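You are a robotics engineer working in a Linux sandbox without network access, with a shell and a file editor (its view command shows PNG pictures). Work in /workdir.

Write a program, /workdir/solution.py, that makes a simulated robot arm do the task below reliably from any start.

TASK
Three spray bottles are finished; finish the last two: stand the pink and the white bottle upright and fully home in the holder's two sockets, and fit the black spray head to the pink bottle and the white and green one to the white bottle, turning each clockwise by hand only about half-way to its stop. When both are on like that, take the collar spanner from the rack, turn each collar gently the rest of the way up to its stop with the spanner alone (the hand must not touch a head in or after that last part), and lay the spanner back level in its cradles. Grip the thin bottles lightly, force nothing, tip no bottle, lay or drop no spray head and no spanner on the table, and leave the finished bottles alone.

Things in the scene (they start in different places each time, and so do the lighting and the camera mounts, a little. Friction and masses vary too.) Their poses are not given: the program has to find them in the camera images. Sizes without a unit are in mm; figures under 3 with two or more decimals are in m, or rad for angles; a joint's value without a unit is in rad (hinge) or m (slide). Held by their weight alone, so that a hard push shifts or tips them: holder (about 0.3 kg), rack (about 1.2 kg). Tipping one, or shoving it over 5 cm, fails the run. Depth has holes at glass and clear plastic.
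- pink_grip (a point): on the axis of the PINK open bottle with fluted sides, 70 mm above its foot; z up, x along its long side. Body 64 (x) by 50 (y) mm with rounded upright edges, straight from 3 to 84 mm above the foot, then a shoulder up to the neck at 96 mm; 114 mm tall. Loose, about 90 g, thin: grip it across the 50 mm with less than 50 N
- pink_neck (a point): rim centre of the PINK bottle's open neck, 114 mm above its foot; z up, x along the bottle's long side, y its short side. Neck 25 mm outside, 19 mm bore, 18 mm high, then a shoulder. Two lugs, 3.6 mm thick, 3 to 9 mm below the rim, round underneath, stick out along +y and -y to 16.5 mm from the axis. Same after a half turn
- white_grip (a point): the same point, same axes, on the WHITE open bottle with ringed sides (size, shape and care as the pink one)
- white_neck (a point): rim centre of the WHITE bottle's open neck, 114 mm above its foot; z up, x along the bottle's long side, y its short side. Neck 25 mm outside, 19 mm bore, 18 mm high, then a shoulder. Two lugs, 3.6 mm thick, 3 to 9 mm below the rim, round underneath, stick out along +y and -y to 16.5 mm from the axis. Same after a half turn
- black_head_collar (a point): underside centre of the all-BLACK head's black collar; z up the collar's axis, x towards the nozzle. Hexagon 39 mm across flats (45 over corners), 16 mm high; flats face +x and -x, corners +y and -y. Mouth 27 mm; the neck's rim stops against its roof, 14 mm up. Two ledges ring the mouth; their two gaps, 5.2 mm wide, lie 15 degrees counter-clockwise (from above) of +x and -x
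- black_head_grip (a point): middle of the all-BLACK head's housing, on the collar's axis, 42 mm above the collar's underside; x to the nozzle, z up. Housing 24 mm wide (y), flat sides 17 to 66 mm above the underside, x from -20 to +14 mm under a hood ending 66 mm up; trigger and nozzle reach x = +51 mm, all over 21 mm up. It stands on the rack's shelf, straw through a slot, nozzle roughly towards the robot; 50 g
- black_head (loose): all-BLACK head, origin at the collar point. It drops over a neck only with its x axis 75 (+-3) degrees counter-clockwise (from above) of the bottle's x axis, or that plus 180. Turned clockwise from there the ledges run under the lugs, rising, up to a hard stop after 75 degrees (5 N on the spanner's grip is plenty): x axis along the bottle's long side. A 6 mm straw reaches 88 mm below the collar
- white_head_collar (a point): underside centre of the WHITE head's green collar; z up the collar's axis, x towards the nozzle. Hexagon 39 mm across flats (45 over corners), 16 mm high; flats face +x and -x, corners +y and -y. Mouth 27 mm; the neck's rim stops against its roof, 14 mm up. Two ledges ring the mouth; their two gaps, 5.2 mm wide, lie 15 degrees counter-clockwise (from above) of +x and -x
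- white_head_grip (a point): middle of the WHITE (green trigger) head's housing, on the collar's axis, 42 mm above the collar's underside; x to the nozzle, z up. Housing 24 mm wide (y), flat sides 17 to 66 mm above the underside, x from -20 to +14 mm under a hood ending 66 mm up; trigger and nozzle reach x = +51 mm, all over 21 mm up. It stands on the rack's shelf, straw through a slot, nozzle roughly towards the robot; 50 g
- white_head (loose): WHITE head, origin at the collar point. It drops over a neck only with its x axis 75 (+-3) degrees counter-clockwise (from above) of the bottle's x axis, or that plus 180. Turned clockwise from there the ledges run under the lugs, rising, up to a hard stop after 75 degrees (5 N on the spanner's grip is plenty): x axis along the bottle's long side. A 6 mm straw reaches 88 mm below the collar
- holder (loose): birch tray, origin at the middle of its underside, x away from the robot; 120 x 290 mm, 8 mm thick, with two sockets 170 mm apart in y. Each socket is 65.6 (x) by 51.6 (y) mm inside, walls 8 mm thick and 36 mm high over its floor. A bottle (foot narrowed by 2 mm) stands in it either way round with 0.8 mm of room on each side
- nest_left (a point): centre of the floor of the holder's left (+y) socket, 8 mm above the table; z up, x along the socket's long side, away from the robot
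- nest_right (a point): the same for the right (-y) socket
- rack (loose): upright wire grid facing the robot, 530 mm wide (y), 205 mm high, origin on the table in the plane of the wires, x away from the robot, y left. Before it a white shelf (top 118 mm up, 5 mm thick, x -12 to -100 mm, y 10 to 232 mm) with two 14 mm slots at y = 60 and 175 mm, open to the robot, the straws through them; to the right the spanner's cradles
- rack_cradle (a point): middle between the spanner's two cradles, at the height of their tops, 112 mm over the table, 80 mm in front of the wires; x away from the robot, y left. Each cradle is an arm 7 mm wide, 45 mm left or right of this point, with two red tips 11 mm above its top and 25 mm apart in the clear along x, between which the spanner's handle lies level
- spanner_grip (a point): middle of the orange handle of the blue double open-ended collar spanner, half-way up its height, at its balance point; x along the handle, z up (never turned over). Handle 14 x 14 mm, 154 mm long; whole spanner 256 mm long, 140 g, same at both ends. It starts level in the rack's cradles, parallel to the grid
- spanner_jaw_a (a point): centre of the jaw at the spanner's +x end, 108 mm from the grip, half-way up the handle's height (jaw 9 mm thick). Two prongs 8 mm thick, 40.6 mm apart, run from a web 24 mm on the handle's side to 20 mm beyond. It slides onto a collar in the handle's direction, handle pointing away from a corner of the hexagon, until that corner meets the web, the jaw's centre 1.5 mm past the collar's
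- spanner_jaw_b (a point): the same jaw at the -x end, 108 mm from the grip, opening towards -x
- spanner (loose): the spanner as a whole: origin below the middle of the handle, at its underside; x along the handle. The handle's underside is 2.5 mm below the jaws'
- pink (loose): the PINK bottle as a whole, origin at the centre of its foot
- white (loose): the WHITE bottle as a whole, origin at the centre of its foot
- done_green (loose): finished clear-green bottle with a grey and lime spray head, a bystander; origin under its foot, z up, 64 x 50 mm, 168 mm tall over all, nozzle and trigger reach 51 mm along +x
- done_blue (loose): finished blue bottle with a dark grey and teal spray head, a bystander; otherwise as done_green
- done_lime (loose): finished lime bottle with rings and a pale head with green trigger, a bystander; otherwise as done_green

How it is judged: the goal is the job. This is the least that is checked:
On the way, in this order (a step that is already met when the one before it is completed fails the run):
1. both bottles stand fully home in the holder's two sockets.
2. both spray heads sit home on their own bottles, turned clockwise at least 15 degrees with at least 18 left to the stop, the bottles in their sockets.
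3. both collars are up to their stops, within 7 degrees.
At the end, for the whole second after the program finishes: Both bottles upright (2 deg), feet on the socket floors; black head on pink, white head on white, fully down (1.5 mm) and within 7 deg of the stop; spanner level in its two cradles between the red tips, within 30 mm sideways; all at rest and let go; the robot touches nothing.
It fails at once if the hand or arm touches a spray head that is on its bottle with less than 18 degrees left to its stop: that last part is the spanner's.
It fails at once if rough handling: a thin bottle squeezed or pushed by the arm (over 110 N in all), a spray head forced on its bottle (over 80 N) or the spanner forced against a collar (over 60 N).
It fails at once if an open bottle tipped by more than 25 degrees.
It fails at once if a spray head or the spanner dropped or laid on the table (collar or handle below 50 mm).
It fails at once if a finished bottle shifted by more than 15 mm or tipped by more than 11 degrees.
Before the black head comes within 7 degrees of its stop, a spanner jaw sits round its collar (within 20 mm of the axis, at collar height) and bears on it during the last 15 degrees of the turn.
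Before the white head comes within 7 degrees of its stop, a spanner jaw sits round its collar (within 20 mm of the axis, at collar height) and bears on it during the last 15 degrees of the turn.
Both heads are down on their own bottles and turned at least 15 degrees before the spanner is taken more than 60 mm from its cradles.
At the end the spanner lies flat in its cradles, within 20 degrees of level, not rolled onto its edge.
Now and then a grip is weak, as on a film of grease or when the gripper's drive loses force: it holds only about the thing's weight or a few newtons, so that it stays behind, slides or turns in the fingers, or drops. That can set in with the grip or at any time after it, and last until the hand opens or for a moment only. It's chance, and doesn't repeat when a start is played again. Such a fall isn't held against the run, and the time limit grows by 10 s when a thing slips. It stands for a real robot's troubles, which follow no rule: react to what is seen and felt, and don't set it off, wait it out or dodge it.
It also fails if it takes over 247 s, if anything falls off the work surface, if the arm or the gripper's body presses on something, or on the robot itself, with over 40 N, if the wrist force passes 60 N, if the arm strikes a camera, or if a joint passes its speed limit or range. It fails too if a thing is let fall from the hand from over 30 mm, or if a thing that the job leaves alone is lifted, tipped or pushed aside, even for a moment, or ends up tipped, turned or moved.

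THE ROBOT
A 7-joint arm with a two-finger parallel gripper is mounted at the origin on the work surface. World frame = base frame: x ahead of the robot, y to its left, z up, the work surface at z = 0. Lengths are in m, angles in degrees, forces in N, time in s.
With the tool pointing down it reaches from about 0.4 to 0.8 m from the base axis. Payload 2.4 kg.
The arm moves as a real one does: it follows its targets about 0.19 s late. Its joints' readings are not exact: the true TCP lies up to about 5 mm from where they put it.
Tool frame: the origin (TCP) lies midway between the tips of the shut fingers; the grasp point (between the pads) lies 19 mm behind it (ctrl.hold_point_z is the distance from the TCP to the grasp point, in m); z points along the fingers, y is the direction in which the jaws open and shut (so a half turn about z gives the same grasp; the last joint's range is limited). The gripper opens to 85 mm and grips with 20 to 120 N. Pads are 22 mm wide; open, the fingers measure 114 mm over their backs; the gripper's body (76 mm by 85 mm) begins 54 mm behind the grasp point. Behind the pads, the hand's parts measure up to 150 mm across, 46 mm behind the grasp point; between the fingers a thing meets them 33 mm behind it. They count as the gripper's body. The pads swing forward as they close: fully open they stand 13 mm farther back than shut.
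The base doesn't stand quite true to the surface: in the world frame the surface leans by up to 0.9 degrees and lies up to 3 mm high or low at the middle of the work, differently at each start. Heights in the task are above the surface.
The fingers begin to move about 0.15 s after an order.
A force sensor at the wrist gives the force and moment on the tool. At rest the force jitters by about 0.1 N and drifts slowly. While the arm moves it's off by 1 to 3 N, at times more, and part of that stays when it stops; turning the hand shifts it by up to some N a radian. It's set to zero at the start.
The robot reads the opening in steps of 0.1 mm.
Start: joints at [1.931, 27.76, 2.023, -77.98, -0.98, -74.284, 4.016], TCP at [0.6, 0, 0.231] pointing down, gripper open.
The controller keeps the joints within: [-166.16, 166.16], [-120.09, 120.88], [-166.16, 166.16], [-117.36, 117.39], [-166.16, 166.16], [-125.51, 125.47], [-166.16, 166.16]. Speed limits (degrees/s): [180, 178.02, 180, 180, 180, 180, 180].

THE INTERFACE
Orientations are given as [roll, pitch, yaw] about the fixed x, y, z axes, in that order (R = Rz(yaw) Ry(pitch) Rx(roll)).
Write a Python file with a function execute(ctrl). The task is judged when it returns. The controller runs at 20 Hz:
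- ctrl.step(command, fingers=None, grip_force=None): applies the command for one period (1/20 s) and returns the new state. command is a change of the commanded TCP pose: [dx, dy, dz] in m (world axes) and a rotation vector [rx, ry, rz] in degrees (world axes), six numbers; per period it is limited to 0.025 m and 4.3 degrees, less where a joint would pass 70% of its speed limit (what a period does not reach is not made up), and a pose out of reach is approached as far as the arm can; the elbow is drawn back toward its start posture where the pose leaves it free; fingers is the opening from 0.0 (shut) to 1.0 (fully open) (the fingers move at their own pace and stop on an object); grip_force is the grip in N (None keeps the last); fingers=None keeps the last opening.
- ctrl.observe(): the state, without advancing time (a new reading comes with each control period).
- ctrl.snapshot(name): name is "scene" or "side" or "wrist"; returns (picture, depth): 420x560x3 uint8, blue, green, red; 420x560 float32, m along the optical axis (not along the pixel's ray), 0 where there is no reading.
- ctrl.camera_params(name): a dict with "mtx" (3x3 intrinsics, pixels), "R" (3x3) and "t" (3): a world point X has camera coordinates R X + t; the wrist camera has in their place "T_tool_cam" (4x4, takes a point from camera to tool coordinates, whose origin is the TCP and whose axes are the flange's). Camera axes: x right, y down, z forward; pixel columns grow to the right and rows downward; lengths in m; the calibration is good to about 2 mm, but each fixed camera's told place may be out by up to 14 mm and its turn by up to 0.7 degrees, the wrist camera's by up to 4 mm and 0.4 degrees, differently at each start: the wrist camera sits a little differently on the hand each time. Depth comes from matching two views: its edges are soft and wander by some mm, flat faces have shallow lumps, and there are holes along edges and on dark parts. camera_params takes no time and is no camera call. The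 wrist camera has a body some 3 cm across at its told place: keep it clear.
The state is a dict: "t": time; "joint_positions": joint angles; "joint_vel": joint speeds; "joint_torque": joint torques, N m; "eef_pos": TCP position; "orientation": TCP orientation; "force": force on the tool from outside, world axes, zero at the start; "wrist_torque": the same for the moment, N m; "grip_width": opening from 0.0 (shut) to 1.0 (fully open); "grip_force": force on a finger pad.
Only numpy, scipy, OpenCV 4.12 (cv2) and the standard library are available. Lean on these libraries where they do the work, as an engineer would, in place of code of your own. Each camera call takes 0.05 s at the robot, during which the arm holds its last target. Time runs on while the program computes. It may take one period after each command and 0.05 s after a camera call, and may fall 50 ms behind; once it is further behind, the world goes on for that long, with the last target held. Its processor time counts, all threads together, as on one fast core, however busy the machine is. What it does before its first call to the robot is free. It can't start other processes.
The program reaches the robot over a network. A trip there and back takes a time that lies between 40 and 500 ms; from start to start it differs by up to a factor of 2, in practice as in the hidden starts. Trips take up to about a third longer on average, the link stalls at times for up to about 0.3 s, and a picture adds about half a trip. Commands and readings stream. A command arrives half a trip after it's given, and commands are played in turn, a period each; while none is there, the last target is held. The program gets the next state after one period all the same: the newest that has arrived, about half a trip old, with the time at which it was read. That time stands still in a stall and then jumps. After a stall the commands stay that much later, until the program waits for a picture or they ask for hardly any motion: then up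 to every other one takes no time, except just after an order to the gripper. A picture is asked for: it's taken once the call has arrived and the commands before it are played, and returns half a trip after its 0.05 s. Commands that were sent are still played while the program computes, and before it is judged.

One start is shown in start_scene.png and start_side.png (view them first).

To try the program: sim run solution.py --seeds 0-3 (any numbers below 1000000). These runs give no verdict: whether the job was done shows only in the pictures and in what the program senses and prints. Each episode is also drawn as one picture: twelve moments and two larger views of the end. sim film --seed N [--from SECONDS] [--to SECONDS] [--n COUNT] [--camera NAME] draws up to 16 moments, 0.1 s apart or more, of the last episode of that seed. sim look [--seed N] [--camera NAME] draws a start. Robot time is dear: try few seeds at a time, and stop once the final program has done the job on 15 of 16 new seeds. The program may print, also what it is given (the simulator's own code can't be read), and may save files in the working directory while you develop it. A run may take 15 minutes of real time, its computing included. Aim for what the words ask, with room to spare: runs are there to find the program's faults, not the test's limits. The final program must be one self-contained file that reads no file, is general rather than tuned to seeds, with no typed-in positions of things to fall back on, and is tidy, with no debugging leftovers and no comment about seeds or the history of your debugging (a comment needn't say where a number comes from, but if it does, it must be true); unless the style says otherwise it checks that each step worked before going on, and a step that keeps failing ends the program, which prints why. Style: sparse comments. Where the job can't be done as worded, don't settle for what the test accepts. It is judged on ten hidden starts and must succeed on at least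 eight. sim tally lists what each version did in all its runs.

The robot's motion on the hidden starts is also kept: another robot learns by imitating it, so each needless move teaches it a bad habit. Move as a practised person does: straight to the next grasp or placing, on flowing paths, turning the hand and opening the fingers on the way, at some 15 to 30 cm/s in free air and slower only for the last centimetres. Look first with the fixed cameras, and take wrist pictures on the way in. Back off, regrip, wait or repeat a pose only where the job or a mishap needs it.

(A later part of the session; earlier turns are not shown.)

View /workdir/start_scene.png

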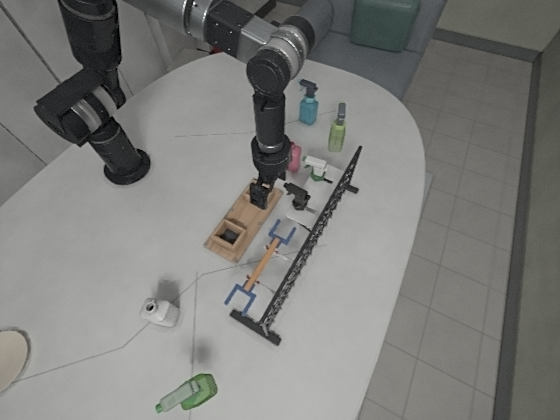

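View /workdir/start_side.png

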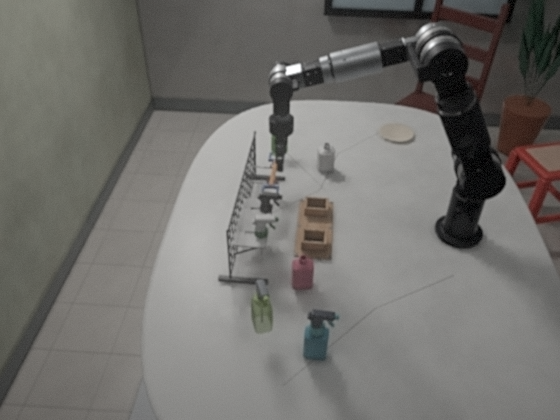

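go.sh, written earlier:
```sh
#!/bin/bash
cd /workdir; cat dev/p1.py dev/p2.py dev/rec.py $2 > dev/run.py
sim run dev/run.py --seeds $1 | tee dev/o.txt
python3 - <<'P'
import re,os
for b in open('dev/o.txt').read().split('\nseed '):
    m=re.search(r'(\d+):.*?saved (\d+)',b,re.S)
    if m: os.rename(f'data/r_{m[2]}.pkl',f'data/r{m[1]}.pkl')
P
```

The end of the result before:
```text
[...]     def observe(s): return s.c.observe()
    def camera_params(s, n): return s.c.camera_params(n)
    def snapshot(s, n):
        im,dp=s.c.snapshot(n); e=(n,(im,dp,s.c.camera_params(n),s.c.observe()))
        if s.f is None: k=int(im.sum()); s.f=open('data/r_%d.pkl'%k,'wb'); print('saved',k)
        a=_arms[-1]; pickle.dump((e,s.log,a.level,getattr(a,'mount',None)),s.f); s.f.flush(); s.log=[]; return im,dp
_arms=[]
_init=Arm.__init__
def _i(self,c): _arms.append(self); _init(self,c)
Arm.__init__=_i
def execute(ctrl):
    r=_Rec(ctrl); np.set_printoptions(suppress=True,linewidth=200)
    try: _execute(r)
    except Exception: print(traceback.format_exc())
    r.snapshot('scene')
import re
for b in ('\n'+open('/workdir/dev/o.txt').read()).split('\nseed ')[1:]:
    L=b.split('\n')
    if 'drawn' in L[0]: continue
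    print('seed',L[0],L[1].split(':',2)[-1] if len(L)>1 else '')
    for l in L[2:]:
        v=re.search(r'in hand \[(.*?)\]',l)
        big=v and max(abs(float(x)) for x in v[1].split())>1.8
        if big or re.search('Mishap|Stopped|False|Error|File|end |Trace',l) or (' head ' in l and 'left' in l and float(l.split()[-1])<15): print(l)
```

```bash
cd /workdir && dev/go.sh 5,7,8,9 > /dev/null; cat dev/o.txt
```

```text
seed 5: ran (79.55 s, 0.24 s of it while the program computed)
  peaks (forces smoothed over 0.04 s; joint_speed as a share of its limit): {'wrist_N': 8.34, 'joint_speed': 0.45}
  printed:
    saved 77370212
       0.0 holder [496.74  22.09   0.08  -0.01   0.01  -1.49] [[515.0, -278.0], [511.0, 287.0]] ['pink', 'white']
       2.7 pink [ 509.2  -277.89    0.41   -0.     -0.01  -30.26]
       4.5  grip 49.61 26.78
       6.8  in hand [ 0.43 -0.    0.3   0.01 -0.24 -0.  ] 0.98 [-0.03 -0.24 -1.21] 26.67 49.61
       6.8  holder moved [-0.16 -0.2   0.43 -0.    0.05 -0.14] 0.99
       9.2  in hand [-0.06 -0.02  0.    0.01  0.04  0.  ] 0.82 [-0.01 -0.06 -0.91] 26.69 49.61
       9.2  seated True [-0.39 -0.01  0.01  0.01  0.07 -0.  ] [-0.11  0.32  0.34 -0.   -0.   -0.  ]
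      12.2 white [496.62 292.25  -2.01   0.01   0.01  27.67]
      14.0  grip 49.61 26.94
      15.9  in hand [ 0.15 -0.01  0.25  0.01  0.3  -0.01] 0.98 [-0.27 -0.06 -0.85] 26.71 49.61
      15.9  holder moved [-0.18 -0.13 -0.74 -0.02  0.02 -0.05] 0.98
      18.2  in hand [ 0.08  0.   -0.03 -0.   -0.07 -0.  ] 0.82 [ 0.08 -0.37 -0.51] 26.73 49.61
      18.2  seated True [ 0.08  0.18  0.12  0.02 -0.07  0.01] [ 0.14 -0.04  0.27 -0.01  0.   -0.  ]
      20.4 pink head [642.59  61.63 116.88   0.01   0.   170.23] 0.98
      21.8  grip 23.65 31.07
      24.6  in hand [-0.12 -0.01 -0.07  0.01  0.25  0.  ] 0.99 [-0.12 -0.53 -0.82] 30.25 23.65
      24.6  holder moved [ 0.01  0.87  0.77  0.01 -0.    0.07] 0.97
      24.6  neck [-0.11  0.18 -0.4   0.04 -0.11  0.69] 0.93 [-0.5   0.17 -0.39  0.06 -0.04  0.69]
      27.3  down True [ 0.02 -0.16  0.47 -0.04  0.   -0.  ] [ 0.12 -0.01  0.26 -0.02  0.01  0.01]
      29.2  in hand [ 0.14 -0.03  0.04  0.01 -0.14  0.01] 0.99 [-1.25 -0.73  3.72] 30.94 23.65
      29.2  turned [  -0.78    0.06   99.1    -0.12   -0.03 -142.86] [-0.62  0.02  2.2  -0.01  0.07  0.01]
      31.8 white head [ 647.09  175.81  116.22    0.01    0.   -172.23] 0.98
      33.2  grip 23.65 31.51
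      34.5  in hand [-0.82 -0.03 -2.44  0.01  1.09  0.  ] 0.99 [-0.01 -0.06 -0.67] 35.0 23.65
      36.2  in hand [-0.14 -0.04  0.05  0.02  0.06  0.01] 0.99 [-0.04 -0.68 -0.44] 35.08 23.65
      36.2  holder moved [-0.21 -0.33 -0.7   0.04  0.    0.04] 0.95
      36.2  neck [ 0.67  0.79 -0.44  0.08 -0.05  0.08] 0.93 [ 0.76  0.97 -0.32  0.09 -0.12  0.08]
      39.0  down True [ 0.06 -0.1   0.8  -0.02 -0.01 -0.01] [-0.23 -0.15  0.06 -0.04  0.01  0.01]
      41.0  in hand [ 0.22 -0.01 -0.02  0.01 -0.24  0.  ] 0.99 [-0.55 -0.94  1.77] 35.54 23.65
      41.0  turned [   0.31    0.83   99.09   -0.14   -0.05 -145.85] [-0.18  0.13  1.63 -0.05  0.02  0.01]
      44.2 spanner [ 0.63  0.68  0.44  0.   -0.05 -0.39] 0.96
      44.2  holder moved [ 0.35 -0.86  0.35 -0.03  0.01 -0.1 ] 0.94
      44.2  head -1 [-1.21 -0.86  0.24 -0.02  0.13  1.28] 0.94 6164 left 38.42
      45.8  grip 12.87 59.65
      46.6  in hand [0.23 0.01 0.23 0.02 0.02 0.  ] 1.0 [ 0.75 -0.43 -1.32] 26.36 13.53
      46.6 Mishap regrip
      49.0  grip 12.87 60.15
      49.9  in hand [0. 0. 0. 0. 0. 0.] 0.0 [ 0.33 -0.44  0.21] 0.0 0.0
    Mishap: the spanner slipped out of the fingers
      53.2 spanner [ 0.33 -0.18  0.63 -0.   -0.03  0.76] 0.96
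      53.2  holder moved [ 0.18  0.27  0.22 -0.03 -0.04  0.04] 0.95
      53.2  head -1 [-0.22  0.3   0.01  0.07  0.06 -0.44] 0.95 6173 left 37.98
      54.8  grip 12.76 61.2
      56.6  in hand [-0.65  0.02 -0.3   0.01  0.02  0.  ] 1.0 [ 0.47 -0.34 -0.94] 59.84 12.76
      58.5  on True [ 0.   -0.05 -0.39 -0.01  0.01 -0.  ]
      61.6  turned True 37.98 [  0.     0.09   0.03   0.01   0.   -45.77] [ 0.25 -1.01 -0.21 -0.11 -0.01  0.03]
      65.2  in hand [-0.42  0.02 -0.05  0.01 -0.1  -0.  ] 1.0 [ 0.21 -0.45 -1.14] 59.84 12.76
      65.2  holder moved [-0.22 -0.46 -0.24 -0.03  0.04 -0.12] 0.98
      65.2  head 1 [ 0.74 -0.96  0.07  0.17  0.12 -0.6 ] 0.99 5969 left 33.55
      67.8  on True [-0.03  0.57  0.05 -0.    0.    0.01]
      70.8  turned True 33.55 [  0.45   0.73  -0.01  -0.03   0.   -41.48] [ 0.98  0.15 -0.24 -0.01 -0.12  0.12]
      74.2  in hand [-0.37  0.03 -0.05 -0.    0.01  0.  ] 1.0 [ 0.56 -0.53 -1.33] 59.84 12.76
      74.2  holder moved [ 0.3   0.61  0.06 -0.03 -0.    0.03] 0.96
      74.2  head -1 [ 0.54  1.35 -0.02 -0.18 -0.03 -1.91] 0.99 7588 left -1.91
      74.2  head 1 [ 0.02  1.06  0.05 -0.21  0.15 -0.23] 0.97 3996 left -0.23
      76.4  laid True [ 0.05 -0.41  0.03 -0.01 -0.01 -0.01]
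      78.0 end [ 1.84  0.79  0.23  0.18 -0.12 -0.36] 0.97
seed 7: ran (70.31 s, 0.29 s of it while the program computed)
  peaks (forces smoothed over 0.04 s; joint_speed as a share of its limit): {'wrist_N': 13.64, 'joint_speed': 0.49}
  printed:
    saved 76130455
       0.0 holder [491.68  27.35   0.18   0.     0.04  -2.18] [[447.0, -304.0], [478.0, 297.0]] ['pink', 'white']
       2.8 white [ 444.21 -310.46    0.43    0.     -0.     28.91]
       4.5  grip 49.61 27.59
       6.7  in hand [-0.37  0.01  0.06 -0.02  0.19 -0.  ] 0.98 [ 0.25  0.06 -0.54] 26.56 49.61
       6.7  holder moved [ 0.5  -0.21  0.47 -0.04  0.04 -0.04] 0.99
       8.5  in hand [-0.03  0.02 -0.03 -0.01  0.03 -0.  ] 0.98 [ 0.14 -0.08 -1.06] 26.54 49.61
       8.5  seated False [-0.33  0.04 31.27  0.    0.05 -0.01] [ 0.03 -0.2  -0.42 -0.   -0.   -0.  ]
       9.5  in hand [-0.07  0.01  0.05 -0.    0.01 -0.  ] 0.98 [-0.14 -0.1  -1.13] 26.54 49.61
       9.5  holder moved [-0.09 -0.11 -0.09 -0.    0.04  0.06] 0.99
      11.9  in hand [ 0.13  0.   -0.05  0.   -0.05 -0.  ] 0.81 [-0.7  -0.01  1.62] 26.75 49.61
      11.9  seated True [ 0.09  0.08 -0.24  0.02 -0.05 -0.  ] [-0.48  0.05  1.75 -0.    0.18 -0.02]
      14.9 pink [472.69 283.77  -1.58  -0.    -0.   -31.26]
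      16.7  grip 49.61 27.82
      18.6  in hand [ 0.16  0.   -0.29 -0.   -0.02 -0.  ] 0.99 [-0.04 -0.03 -1.35] 26.34 49.61
      18.6  holder moved [-0.1  -0.16 -0.4  -0.    0.04 -0.08] 0.97
      20.8  in hand [ 0.06  0.01  0.02 -0.01 -0.06 -0.  ] 0.83 [-0.17 -0.18 -1.1 ] 26.34 49.61
      20.8  seated True [ 0.11  0.02  0.16 -0.01 -0.06  0.  ] [ 0.14 -0.21  0.13  0.   -0.01 -0.  ]
      23.1 pink head [639.86  84.37 117.19   0.01   0.   175.48] 0.98
      24.4  grip 23.65 31.22
      26.9  in hand [-0.   -0.02 -0.04  0.01 -0.12  0.  ] 0.99 [-0.29  0.06 -0.84] 30.58 23.65
      26.9  holder moved [ 0.11  0.06 -0.4  -0.05 -0.01  0.2 ] 0.96
      26.9  neck [-0.05 -0.07 -0.33  0.08  0.04 -0.17] 0.92 [ 0.06 -0.06 -0.16  0.07 -0.03 -0.16]
      29.5  down True [ 0.08 -0.14  0.88 -0.03 -0.01 -0.01] [ 0.02  0.18  0.34  0.01 -0.    0.01]
      31.1  in hand [-0.18 -0.03  0.    0.01  0.22  0.  ] 0.99 [ 0.2  -0.36  2.01] 30.94 23.65
      31.1  turned [  -0.19   -0.31   99.77    0.32    0.13 -145.68] [ 0.46 -0.18  2.29 -0.04 -0.09  0.  ]
      33.2 white head [ 635.91  199.37  116.79    0.01   -0.01 -176.56] 0.98
      34.6  grip 23.65 30.66
      37.2  in hand [-0.25 -0.02  1.28  0.01 -0.03  0.  ] 1.0 [-0.3   0.19 -0.38] 30.57 23.65
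      37.2  holder moved [ 0.17  0.34  0.35 -0.01 -0.05 -0.07] 0.96
      37.2  neck [ 0.57 -0.   -0.16  0.15 -0.03 -0.04] 0.93 [ 0.66  0.08 -0.4   0.18 -0.08 -0.04]
      39.9  down True [ 0.02 -0.12  0.86 -0.03 -0.   -0.  ] [-0.14 -0.04 -0.24 -0.01  0.   -0.  ]
      41.5  in hand [ 0.14 -0.02 -0.    0.   -0.08  0.  ] 0.99 [-0.27 -1.02  4.73] 31.24 23.65
      41.5  turned [   0.04   -0.46   99.82    0.07    0.13 -142.69] [ 0.37 -0.91  4.57 -0.17 -0.04  0.01]
      45.0 spanner [-0.37  1.43  0.14  0.    0.01 -0.05] 0.97
      45.0  holder moved [ 0.11 -0.02 -0.11  0.06 -0.06  0.  ] 0.94
      45.0  head -1 [-0.26 -0.57 -0.15 -0.21  0.1  -0.21] 0.96 7462 left 37.1
      46.5  grip 12.87 59.39
      48.0  in hand [-0.83  0.03  1.    0.02  0.02  0.01] 1.0 [ 0.07 -0.59 -1.31] 59.29 12.87
      49.8  on True [ 0.16 -0.21  0.03  0.01  0.   -0.01]
      52.8  turned True 37.1 [ -0.11  -0.04  -0.    -0.01   0.02 -44.87] [ 0.19 -0.22 -0.67 -0.01 -0.08  0.01]
      56.4  in hand [-0.03  0.02  0.05  0.02 -0.    0.01] 1.0 [ 0.   -0.56 -1.6 ] 59.29 12.87
      56.4  holder moved [-0.22  0.37 -0.21  0.01 -0.01 -0.14] 0.98
      56.4  head 1 [ 1.12 -0.2  -0.13  0.18 -0.01  0.56] 0.98 5690 left 34.88
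      59.0  on True [ 0.33  0.23  0.15  0.01 -0.02  0.02]
      62.1  turned True 34.88 [  0.47   0.5   -0.05  -0.04  -0.01 -42.74] [ 0.97 -0.15  0.24 -0.05 -0.2   0.19]
      65.5  in hand [ 0.15  0.   -0.07  0.01 -0.03 -0.01] 1.0 [-0.06 -0.82 -1.77] 59.29 12.87
      65.5  holder moved [ 0.26  0.29  0.31 -0.01  0.03  0.15] 0.97
      65.5  head -1 [ 0.48  0.57 -0.17 -0.07  0.13 -1.72] 0.98 7882 left -1.72
      65.5  head 1 [-0.69 -0.57  0.07 -0.07  0.1  -0.67] 0.97 4737 left -0.67
      67.5  laid True [-0.21  0.12  0.16  0.    0.    0.  ]
      68.8 end [ 1.32  0.87  0.25  0.36  0.04 -0.22] 0.97
seed 8: ran (78.12 s, 0.31 s of it while the program computed)
  peaks (forces smoothed over 0.04 s; joint_speed as a share of its limit): {'wrist_N': 27.63, 'joint_speed': 0.45}
  printed:
    saved 72237697
       0.0 holder [484.29  31.84  -0.03  -0.01   0.03   3.22] [[453.0, -348.0], [536.0, 268.0]] ['white', 'pink']
       2.8 white [ 442.74 -340.57    0.07    0.01   -0.     -7.28]
       4.4  grip 49.61 26.97
       6.7  in hand [-0.45  0.05  0.27 -0.02  0.08  0.01] 0.99 [-0.03 -0.11 -1.17] 25.77 49.61
       6.7  holder moved [ 0.21  0.55  0.4   0.01  0.02 -0.12] 0.99
       8.8  in hand [-0.02  0.    0.06 -0.01  0.02  0.01] 0.81 [0.64 0.72 2.19] 26.17 49.61
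       8.8  seated True [-0.02  0.02  0.4  -0.01  0.01  0.01] [ 0.13  0.44  1.89  0.01 -0.   -0.  ]
      11.6 pink [521.11 283.36  -0.91   0.     0.   -14.69]
      13.1  grip 49.61 27.99
      15.1  in hand [-0.37  0.03 -0.33 -0.01  0.1   0.  ] 0.99 [ 0.1   0.33 -1.  ] 26.97 49.61
      15.1  holder moved [ 0.32 -0.53 -0.22 -0.04  0.08  0.02] 0.96
      17.2  in hand [ 0.04 -0.02 -0.    0.   -0.01 -0.  ] 0.82 [ 0.12  0.06 -0.65] 26.97 49.61
      17.2  seated True [ 0.12  0.01  0.14  0.   -0.03  0.01] [-0.09 -0.12  0.53  0.    0.   -0.  ]
      19.6 white head [649.48  58.68 117.39   0.01   0.   177.19] 0.98
      20.9  grip 23.65 31.54
      23.9  in hand [-0.23 -0.04 -0.13  0.02 -0.02  0.  ] 0.99 [ 1.3   0.09 -0.21] 30.97 23.65
      23.9  holder moved [ 1.12  0.54  0.17 -0.04 -0.08  0.06] 0.96
      23.9  neck [ 0.24 -0.13 -0.37  0.12 -0.05 -0.27] 0.93 [ 0.21 -0.11  0.03  0.11 -0.04 -0.27]
      26.8  down True [ 0.03 -0.16  0.62 -0.04 -0.   -0.  ] [-0.13  0.15  0.21 -0.03  0.05 -0.  ]
      28.6  in hand [-0.09 -0.06  0.03  0.02  0.02  0.  ] 0.99 [-1.33 -1.24  6.07] 31.69 23.65
      28.6  turned [  -0.21   -0.22   99.53    0.04    0.14 -142.84] [-2.24 -0.98  4.19 -0.15  0.28  0.  ]
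      30.9 pink head [650.53 173.57 117.21   0.01  -0.01 172.68] 0.98
      32.2  grip 23.65 30.95
      34.9  in hand [ 0.02 -0.03  1.38  0.01 -0.19  0.01] 0.99 [ 1.13  0.28 -0.7 ] 30.93 23.65
      34.9  holder moved [-0.42 -0.31 -0.75  0.06  0.   -0.01] 0.96
      34.9  neck [-0.46 -0.06 -0.19  0.14  0.02  0.04] 0.92 [-0.34 -0.05 -0.05  0.15 -0.    0.04]
      37.5  down True [ 0.06 -0.12  0.85 -0.03 -0.01 -0.01] [ 0.06 -0.25  0.1  -0.01  0.01  0.  ]
      39.1  in hand [-0.11 -0.03 -0.02  0.01  0.11  0.  ] 0.99 [ 0.96 -0.22  1.29] 31.25 23.65
      39.1  turned [  -0.66   -0.51  100.22    0.18    0.18 -145.63] [-0.36 -0.71  2.33 -0.03 -0.05 -0.01]
      42.4 spanner [-0.19  0.76 -0.26 -0.    0.03 -0.19] 0.96
      42.4  holder moved [-1.22  0.21  0.36  0.03 -0.03 -0.14] 0.93
      42.4  head -1 [-1.85  0.26  0.43 -0.15  0.16  0.21] 0.94 5525 left 37.37
      44.2  grip 12.87 59.52
      45.9  in hand [-0.68  0.06  0.78 -0.01  0.02  0.03] 1.0 [-0.25  0.52 -1.11] 59.14 12.87
      47.9  on True [ 0.53 -2.08 -0.1  -0.36 -0.06 -0.13]
      51.0  turned True 37.37 [ -0.05  -0.16  -0.01  -0.     0.   -45.07] [-0.43 -0.11 -0.09 -0.12  0.11  0.15]
      54.9  in hand [-0.02  0.05  0.03  0.   -0.07  0.02] 1.0 [-0.14  0.71 -1.36] 59.14 12.87
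      54.9  holder moved [ 0.76  0.4  -0.24 -0.02  0.05  0.03] 0.97
      54.9  head 1 [ 0.39 -0.36 -0.31  0.2  -0.14 -0.62] 0.99 5839 left 33.75
      57.5  on True [ 0.11 -0.18 -0.16  0.01 -0.02  0.01]
      60.5  turned True 33.75 [  0.55   0.59  -0.03  -0.04   0.01 -41.66] [ 1.17  1.36  0.58  0.05 -0.17  0.17]
      64.0  in hand [ 0.19  0.03 -0.03  0.    0.05  0.02] 1.0 [ 0.08  1.43 -1.41] 59.14 12.87
      64.0  holder moved [-0.53  0.24  0.36  0.03  0.04  0.12] 0.96
      64.0  head -1 [ 0.98  1.76 -0.37 -0.12 -0.03  0.51] 0.98 7797 left 0.51
      64.0  head 1 [-0.25 -0.74  0.11 -0.12  0.1   0.68] 0.97 4968 left 0.68
      65.9  laid False [-3.54  3.02 17.23 -0.04  0.48 -0.08]
      67.3 end [ -3.92  -6.64  -0.26 -12.56   0.14  -0.15] 0.62
    Mishap: the spanner does not lie level in its cradles
      69.7  holder moved [-0.52 -0.12  0.6   0.13 -0.03 -0.02] 0.95
      69.7  retrieve [ 636.39 -137.17  119.23   14.07   -0.05  -91.93]
      71.3  grip 13.86 58.25
      73.8  in hand [ 3.69  0.12 -0.32 -0.03  0.22  0.04] 0.79 [-0.1   1.39 -1.33] 58.36 13.75
      75.4  laid False [-3.41  0.15  6.4   0.13  0.54 -0.11]
      76.7 end [-2.99 -0.1   0.07 -3.79  0.09 -0.73] 0.71
seed 9: ran (70.17 s, 0.23 s of it while the program computed)
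  peaks (forces smoothed over 0.04 s; joint_speed as a share of its limit): {'wrist_N': 8.0, 'joint_speed': 0.47}
  printed:
    saved 83029546
       0.0 holder [498.29  -9.69  -0.16   0.01   0.02   3.02] [[530.0, -267.0], [481.0, 332.0]] ['pink', 'white']
       2.5 pink [ 529.53 -274.65   -0.63   -0.     -0.     32.77]
       4.3  grip 49.61 26.61
       6.1  in hand [-0.23  0.01 -0.42 -0.   -0.01  0.01] 0.99 [-0.08 -0.03 -1.18] 25.82 49.61
       6.1  holder moved [-0.26  0.05  0.1  -0.   -0.01 -0.07] 1.0
       8.4  in hand [ 0.27  0.   -0.03  0.   -0.17  0.01] 0.82 [-0.28 -0.22 -1.07] 25.75 49.61
       8.4  seated True [ 0.33 -0.1   0.08  0.01 -0.17 -0.  ] [-0.11 -0.16  0.17 -0.    0.   -0.  ]
      11.5 white [477.29 326.7   -1.63  -0.     0.02   3.51]
      13.3  grip 49.61 27.12
      15.6  in hand [-0.59  0.01  0.23 -0.    0.46  0.01] 0.98 [ 0.01 -0.01 -1.05] 26.77 49.61
      15.6  holder moved [ 0.03 -0.61 -0.19 -0.06 -0.01 -0.09] 0.97
      17.9  in hand [ 0.07  0.02  0.05 -0.01 -0.05 -0.  ] 0.82 [-0.2  -0.12 -0.73] 26.8 49.61
      17.9  seated True [ 0.12  0.13  0.03 -0.   -0.06 -0.  ] [-0.   -0.15  0.36  0.    0.04 -0.01]
      20.1 pink head [644.86  85.45 116.77   0.    -0.01 170.6 ] 0.97
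      21.5  grip 23.65 31.2
      24.5  in hand [ 0.1   0.02  0.1  -0.01 -0.05 -0.  ] 0.99 [-0.25  0.34 -0.57] 30.61 23.65
      24.5  holder moved [ 0.54  1.33  0.29  0.08 -0.02  0.15] 0.97
      24.5  neck [ 0.21 -0.24 -0.33  0.05 -0.02  0.13] 0.92 [ 0.54 -0.34 -0.26  0.06 -0.19  0.13]
      27.2  down True [ 0.01 -0.15  0.8  -0.04  0.    0.  ] [ 0.14 -0.01  0.18 -0.   -0.01 -0.01]
      29.1  in hand [-0.05 -0.01  0.02  0.    0.02  0.  ] 0.99 [-1.31 -0.53  5.2 ] 31.36 23.65
      29.1  turned [  -0.05   -0.4    99.08    0.2     0.03 -142.82] [-0.29 -0.78  3.64 -0.1   0.13  0.  ]
      31.8 white head [ 639.38  199.95  116.22    0.01   -0.   -168.63] 0.97
      33.2  grip 23.65 31.11
      35.7  in hand [-0.11 -0.01  0.11  0.    0.22 -0.  ] 0.99 [-0.54  0.63 -0.72] 30.45 23.65
      35.7  holder moved [ 0.16 -0.93 -0.43  0.07  0.02 -0.05] 0.95
      35.7  neck [ 0.54  0.04 -0.36  0.03 -0.04 -0.15] 0.92 [ 0.66  0.17 -0.33  0.03 -0.1  -0.15]
      38.5  down True [ 0.04 -0.1   0.68 -0.03 -0.01 -0.01] [ 0.26 -0.04  0.15  0.01  0.   -0.  ]
      40.4  in hand [-0.03  0.    0.02 -0.    0.05  0.  ] 0.99 [-0.92 -0.26  3.11] 30.91 23.65
      40.4  turned [   0.44    0.2    98.97    0.13    0.03 -145.9 ] [ 0.28 -0.4   2.39 -0.02  0.02  0.01]
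      43.7 spanner [ 0.03  0.68 -0.44  0.    0.02  0.1 ] 0.96
      43.7  holder moved [-1.45  0.2   0.24  0.    0.04 -0.03] 0.96
      43.7  head -1 [-1.31 -0.    0.19 -0.06 -0.08  0.14] 0.96 7863 left 37.32
      45.4  grip 12.87 60.18
      47.0  in hand [-0.55  0.02  0.67 -0.    0.02  0.  ] 1.0 [-0.43 -0.38 -1.54] 59.72 12.87
      48.9  on True [ 0.08 -0.28 -0.23  0.01  0.   -0.  ]
      51.9  turned True 37.32 [  0.44   0.31   0.08  -0.03   0.03 -45.22] [ 0.04  1.17  0.14  0.21 -0.05  0.03]
      55.5  in hand [-0.18 -0.01 -0.05  0.01 -0.12 -0.01] 1.0 [-0.44 -0.67 -1.51] 59.68 12.87
      55.5  holder moved [ 0.68 -0.2   0.15  0.01  0.05  0.23] 0.98
      55.5  head 1 [-0.29  0.2   0.02  0.25 -0.05 -1.3 ] 0.99 6218 left 32.8
      58.2  on True [-0.04  0.43 -0.08  0.02 -0.02  0.02]
      61.4  turned True 32.8 [  0.61   0.58  -0.06  -0.04   0.01 -40.82] [-0.12  0.69  0.74  0.09 -0.09  0.11]
      64.9  in hand [ 0.19 -0.01  0.02 -0.02  0.05 -0.01] 1.0 [-0.66 -0.39 -1.44] 59.68 12.87
      64.9  holder moved [-0.25  0.27 -0.07 -0.03 -0.01 -0.44] 0.97
      64.9  head -1 [ 1.03  0.5   0.03 -0.12 -0.05 -1.56] 0.99 7823 left -1.56
      64.9  head 1 [ 1.39  0.77  0.36 -0.25 -0.05 -1.5 ] 0.96 4590 left -1.5
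      67.0  laid True [-0.14 -0.33  0.24  0.01 -0.   -0.01]
      68.7 end [ 1.29  0.52 -0.18  0.24  0.11 -0.43] 0.97
seed 5 drawn, picture: /workdir/pics/film_53_5.png
seed 7 drawn, picture: /workdir/pics/film_53_7.png
seed 8 drawn, picture: /workdir/pics/film_53_8.png
seed 9 drawn, picture: /workdir/pics/film_53_9.png
4 run
```

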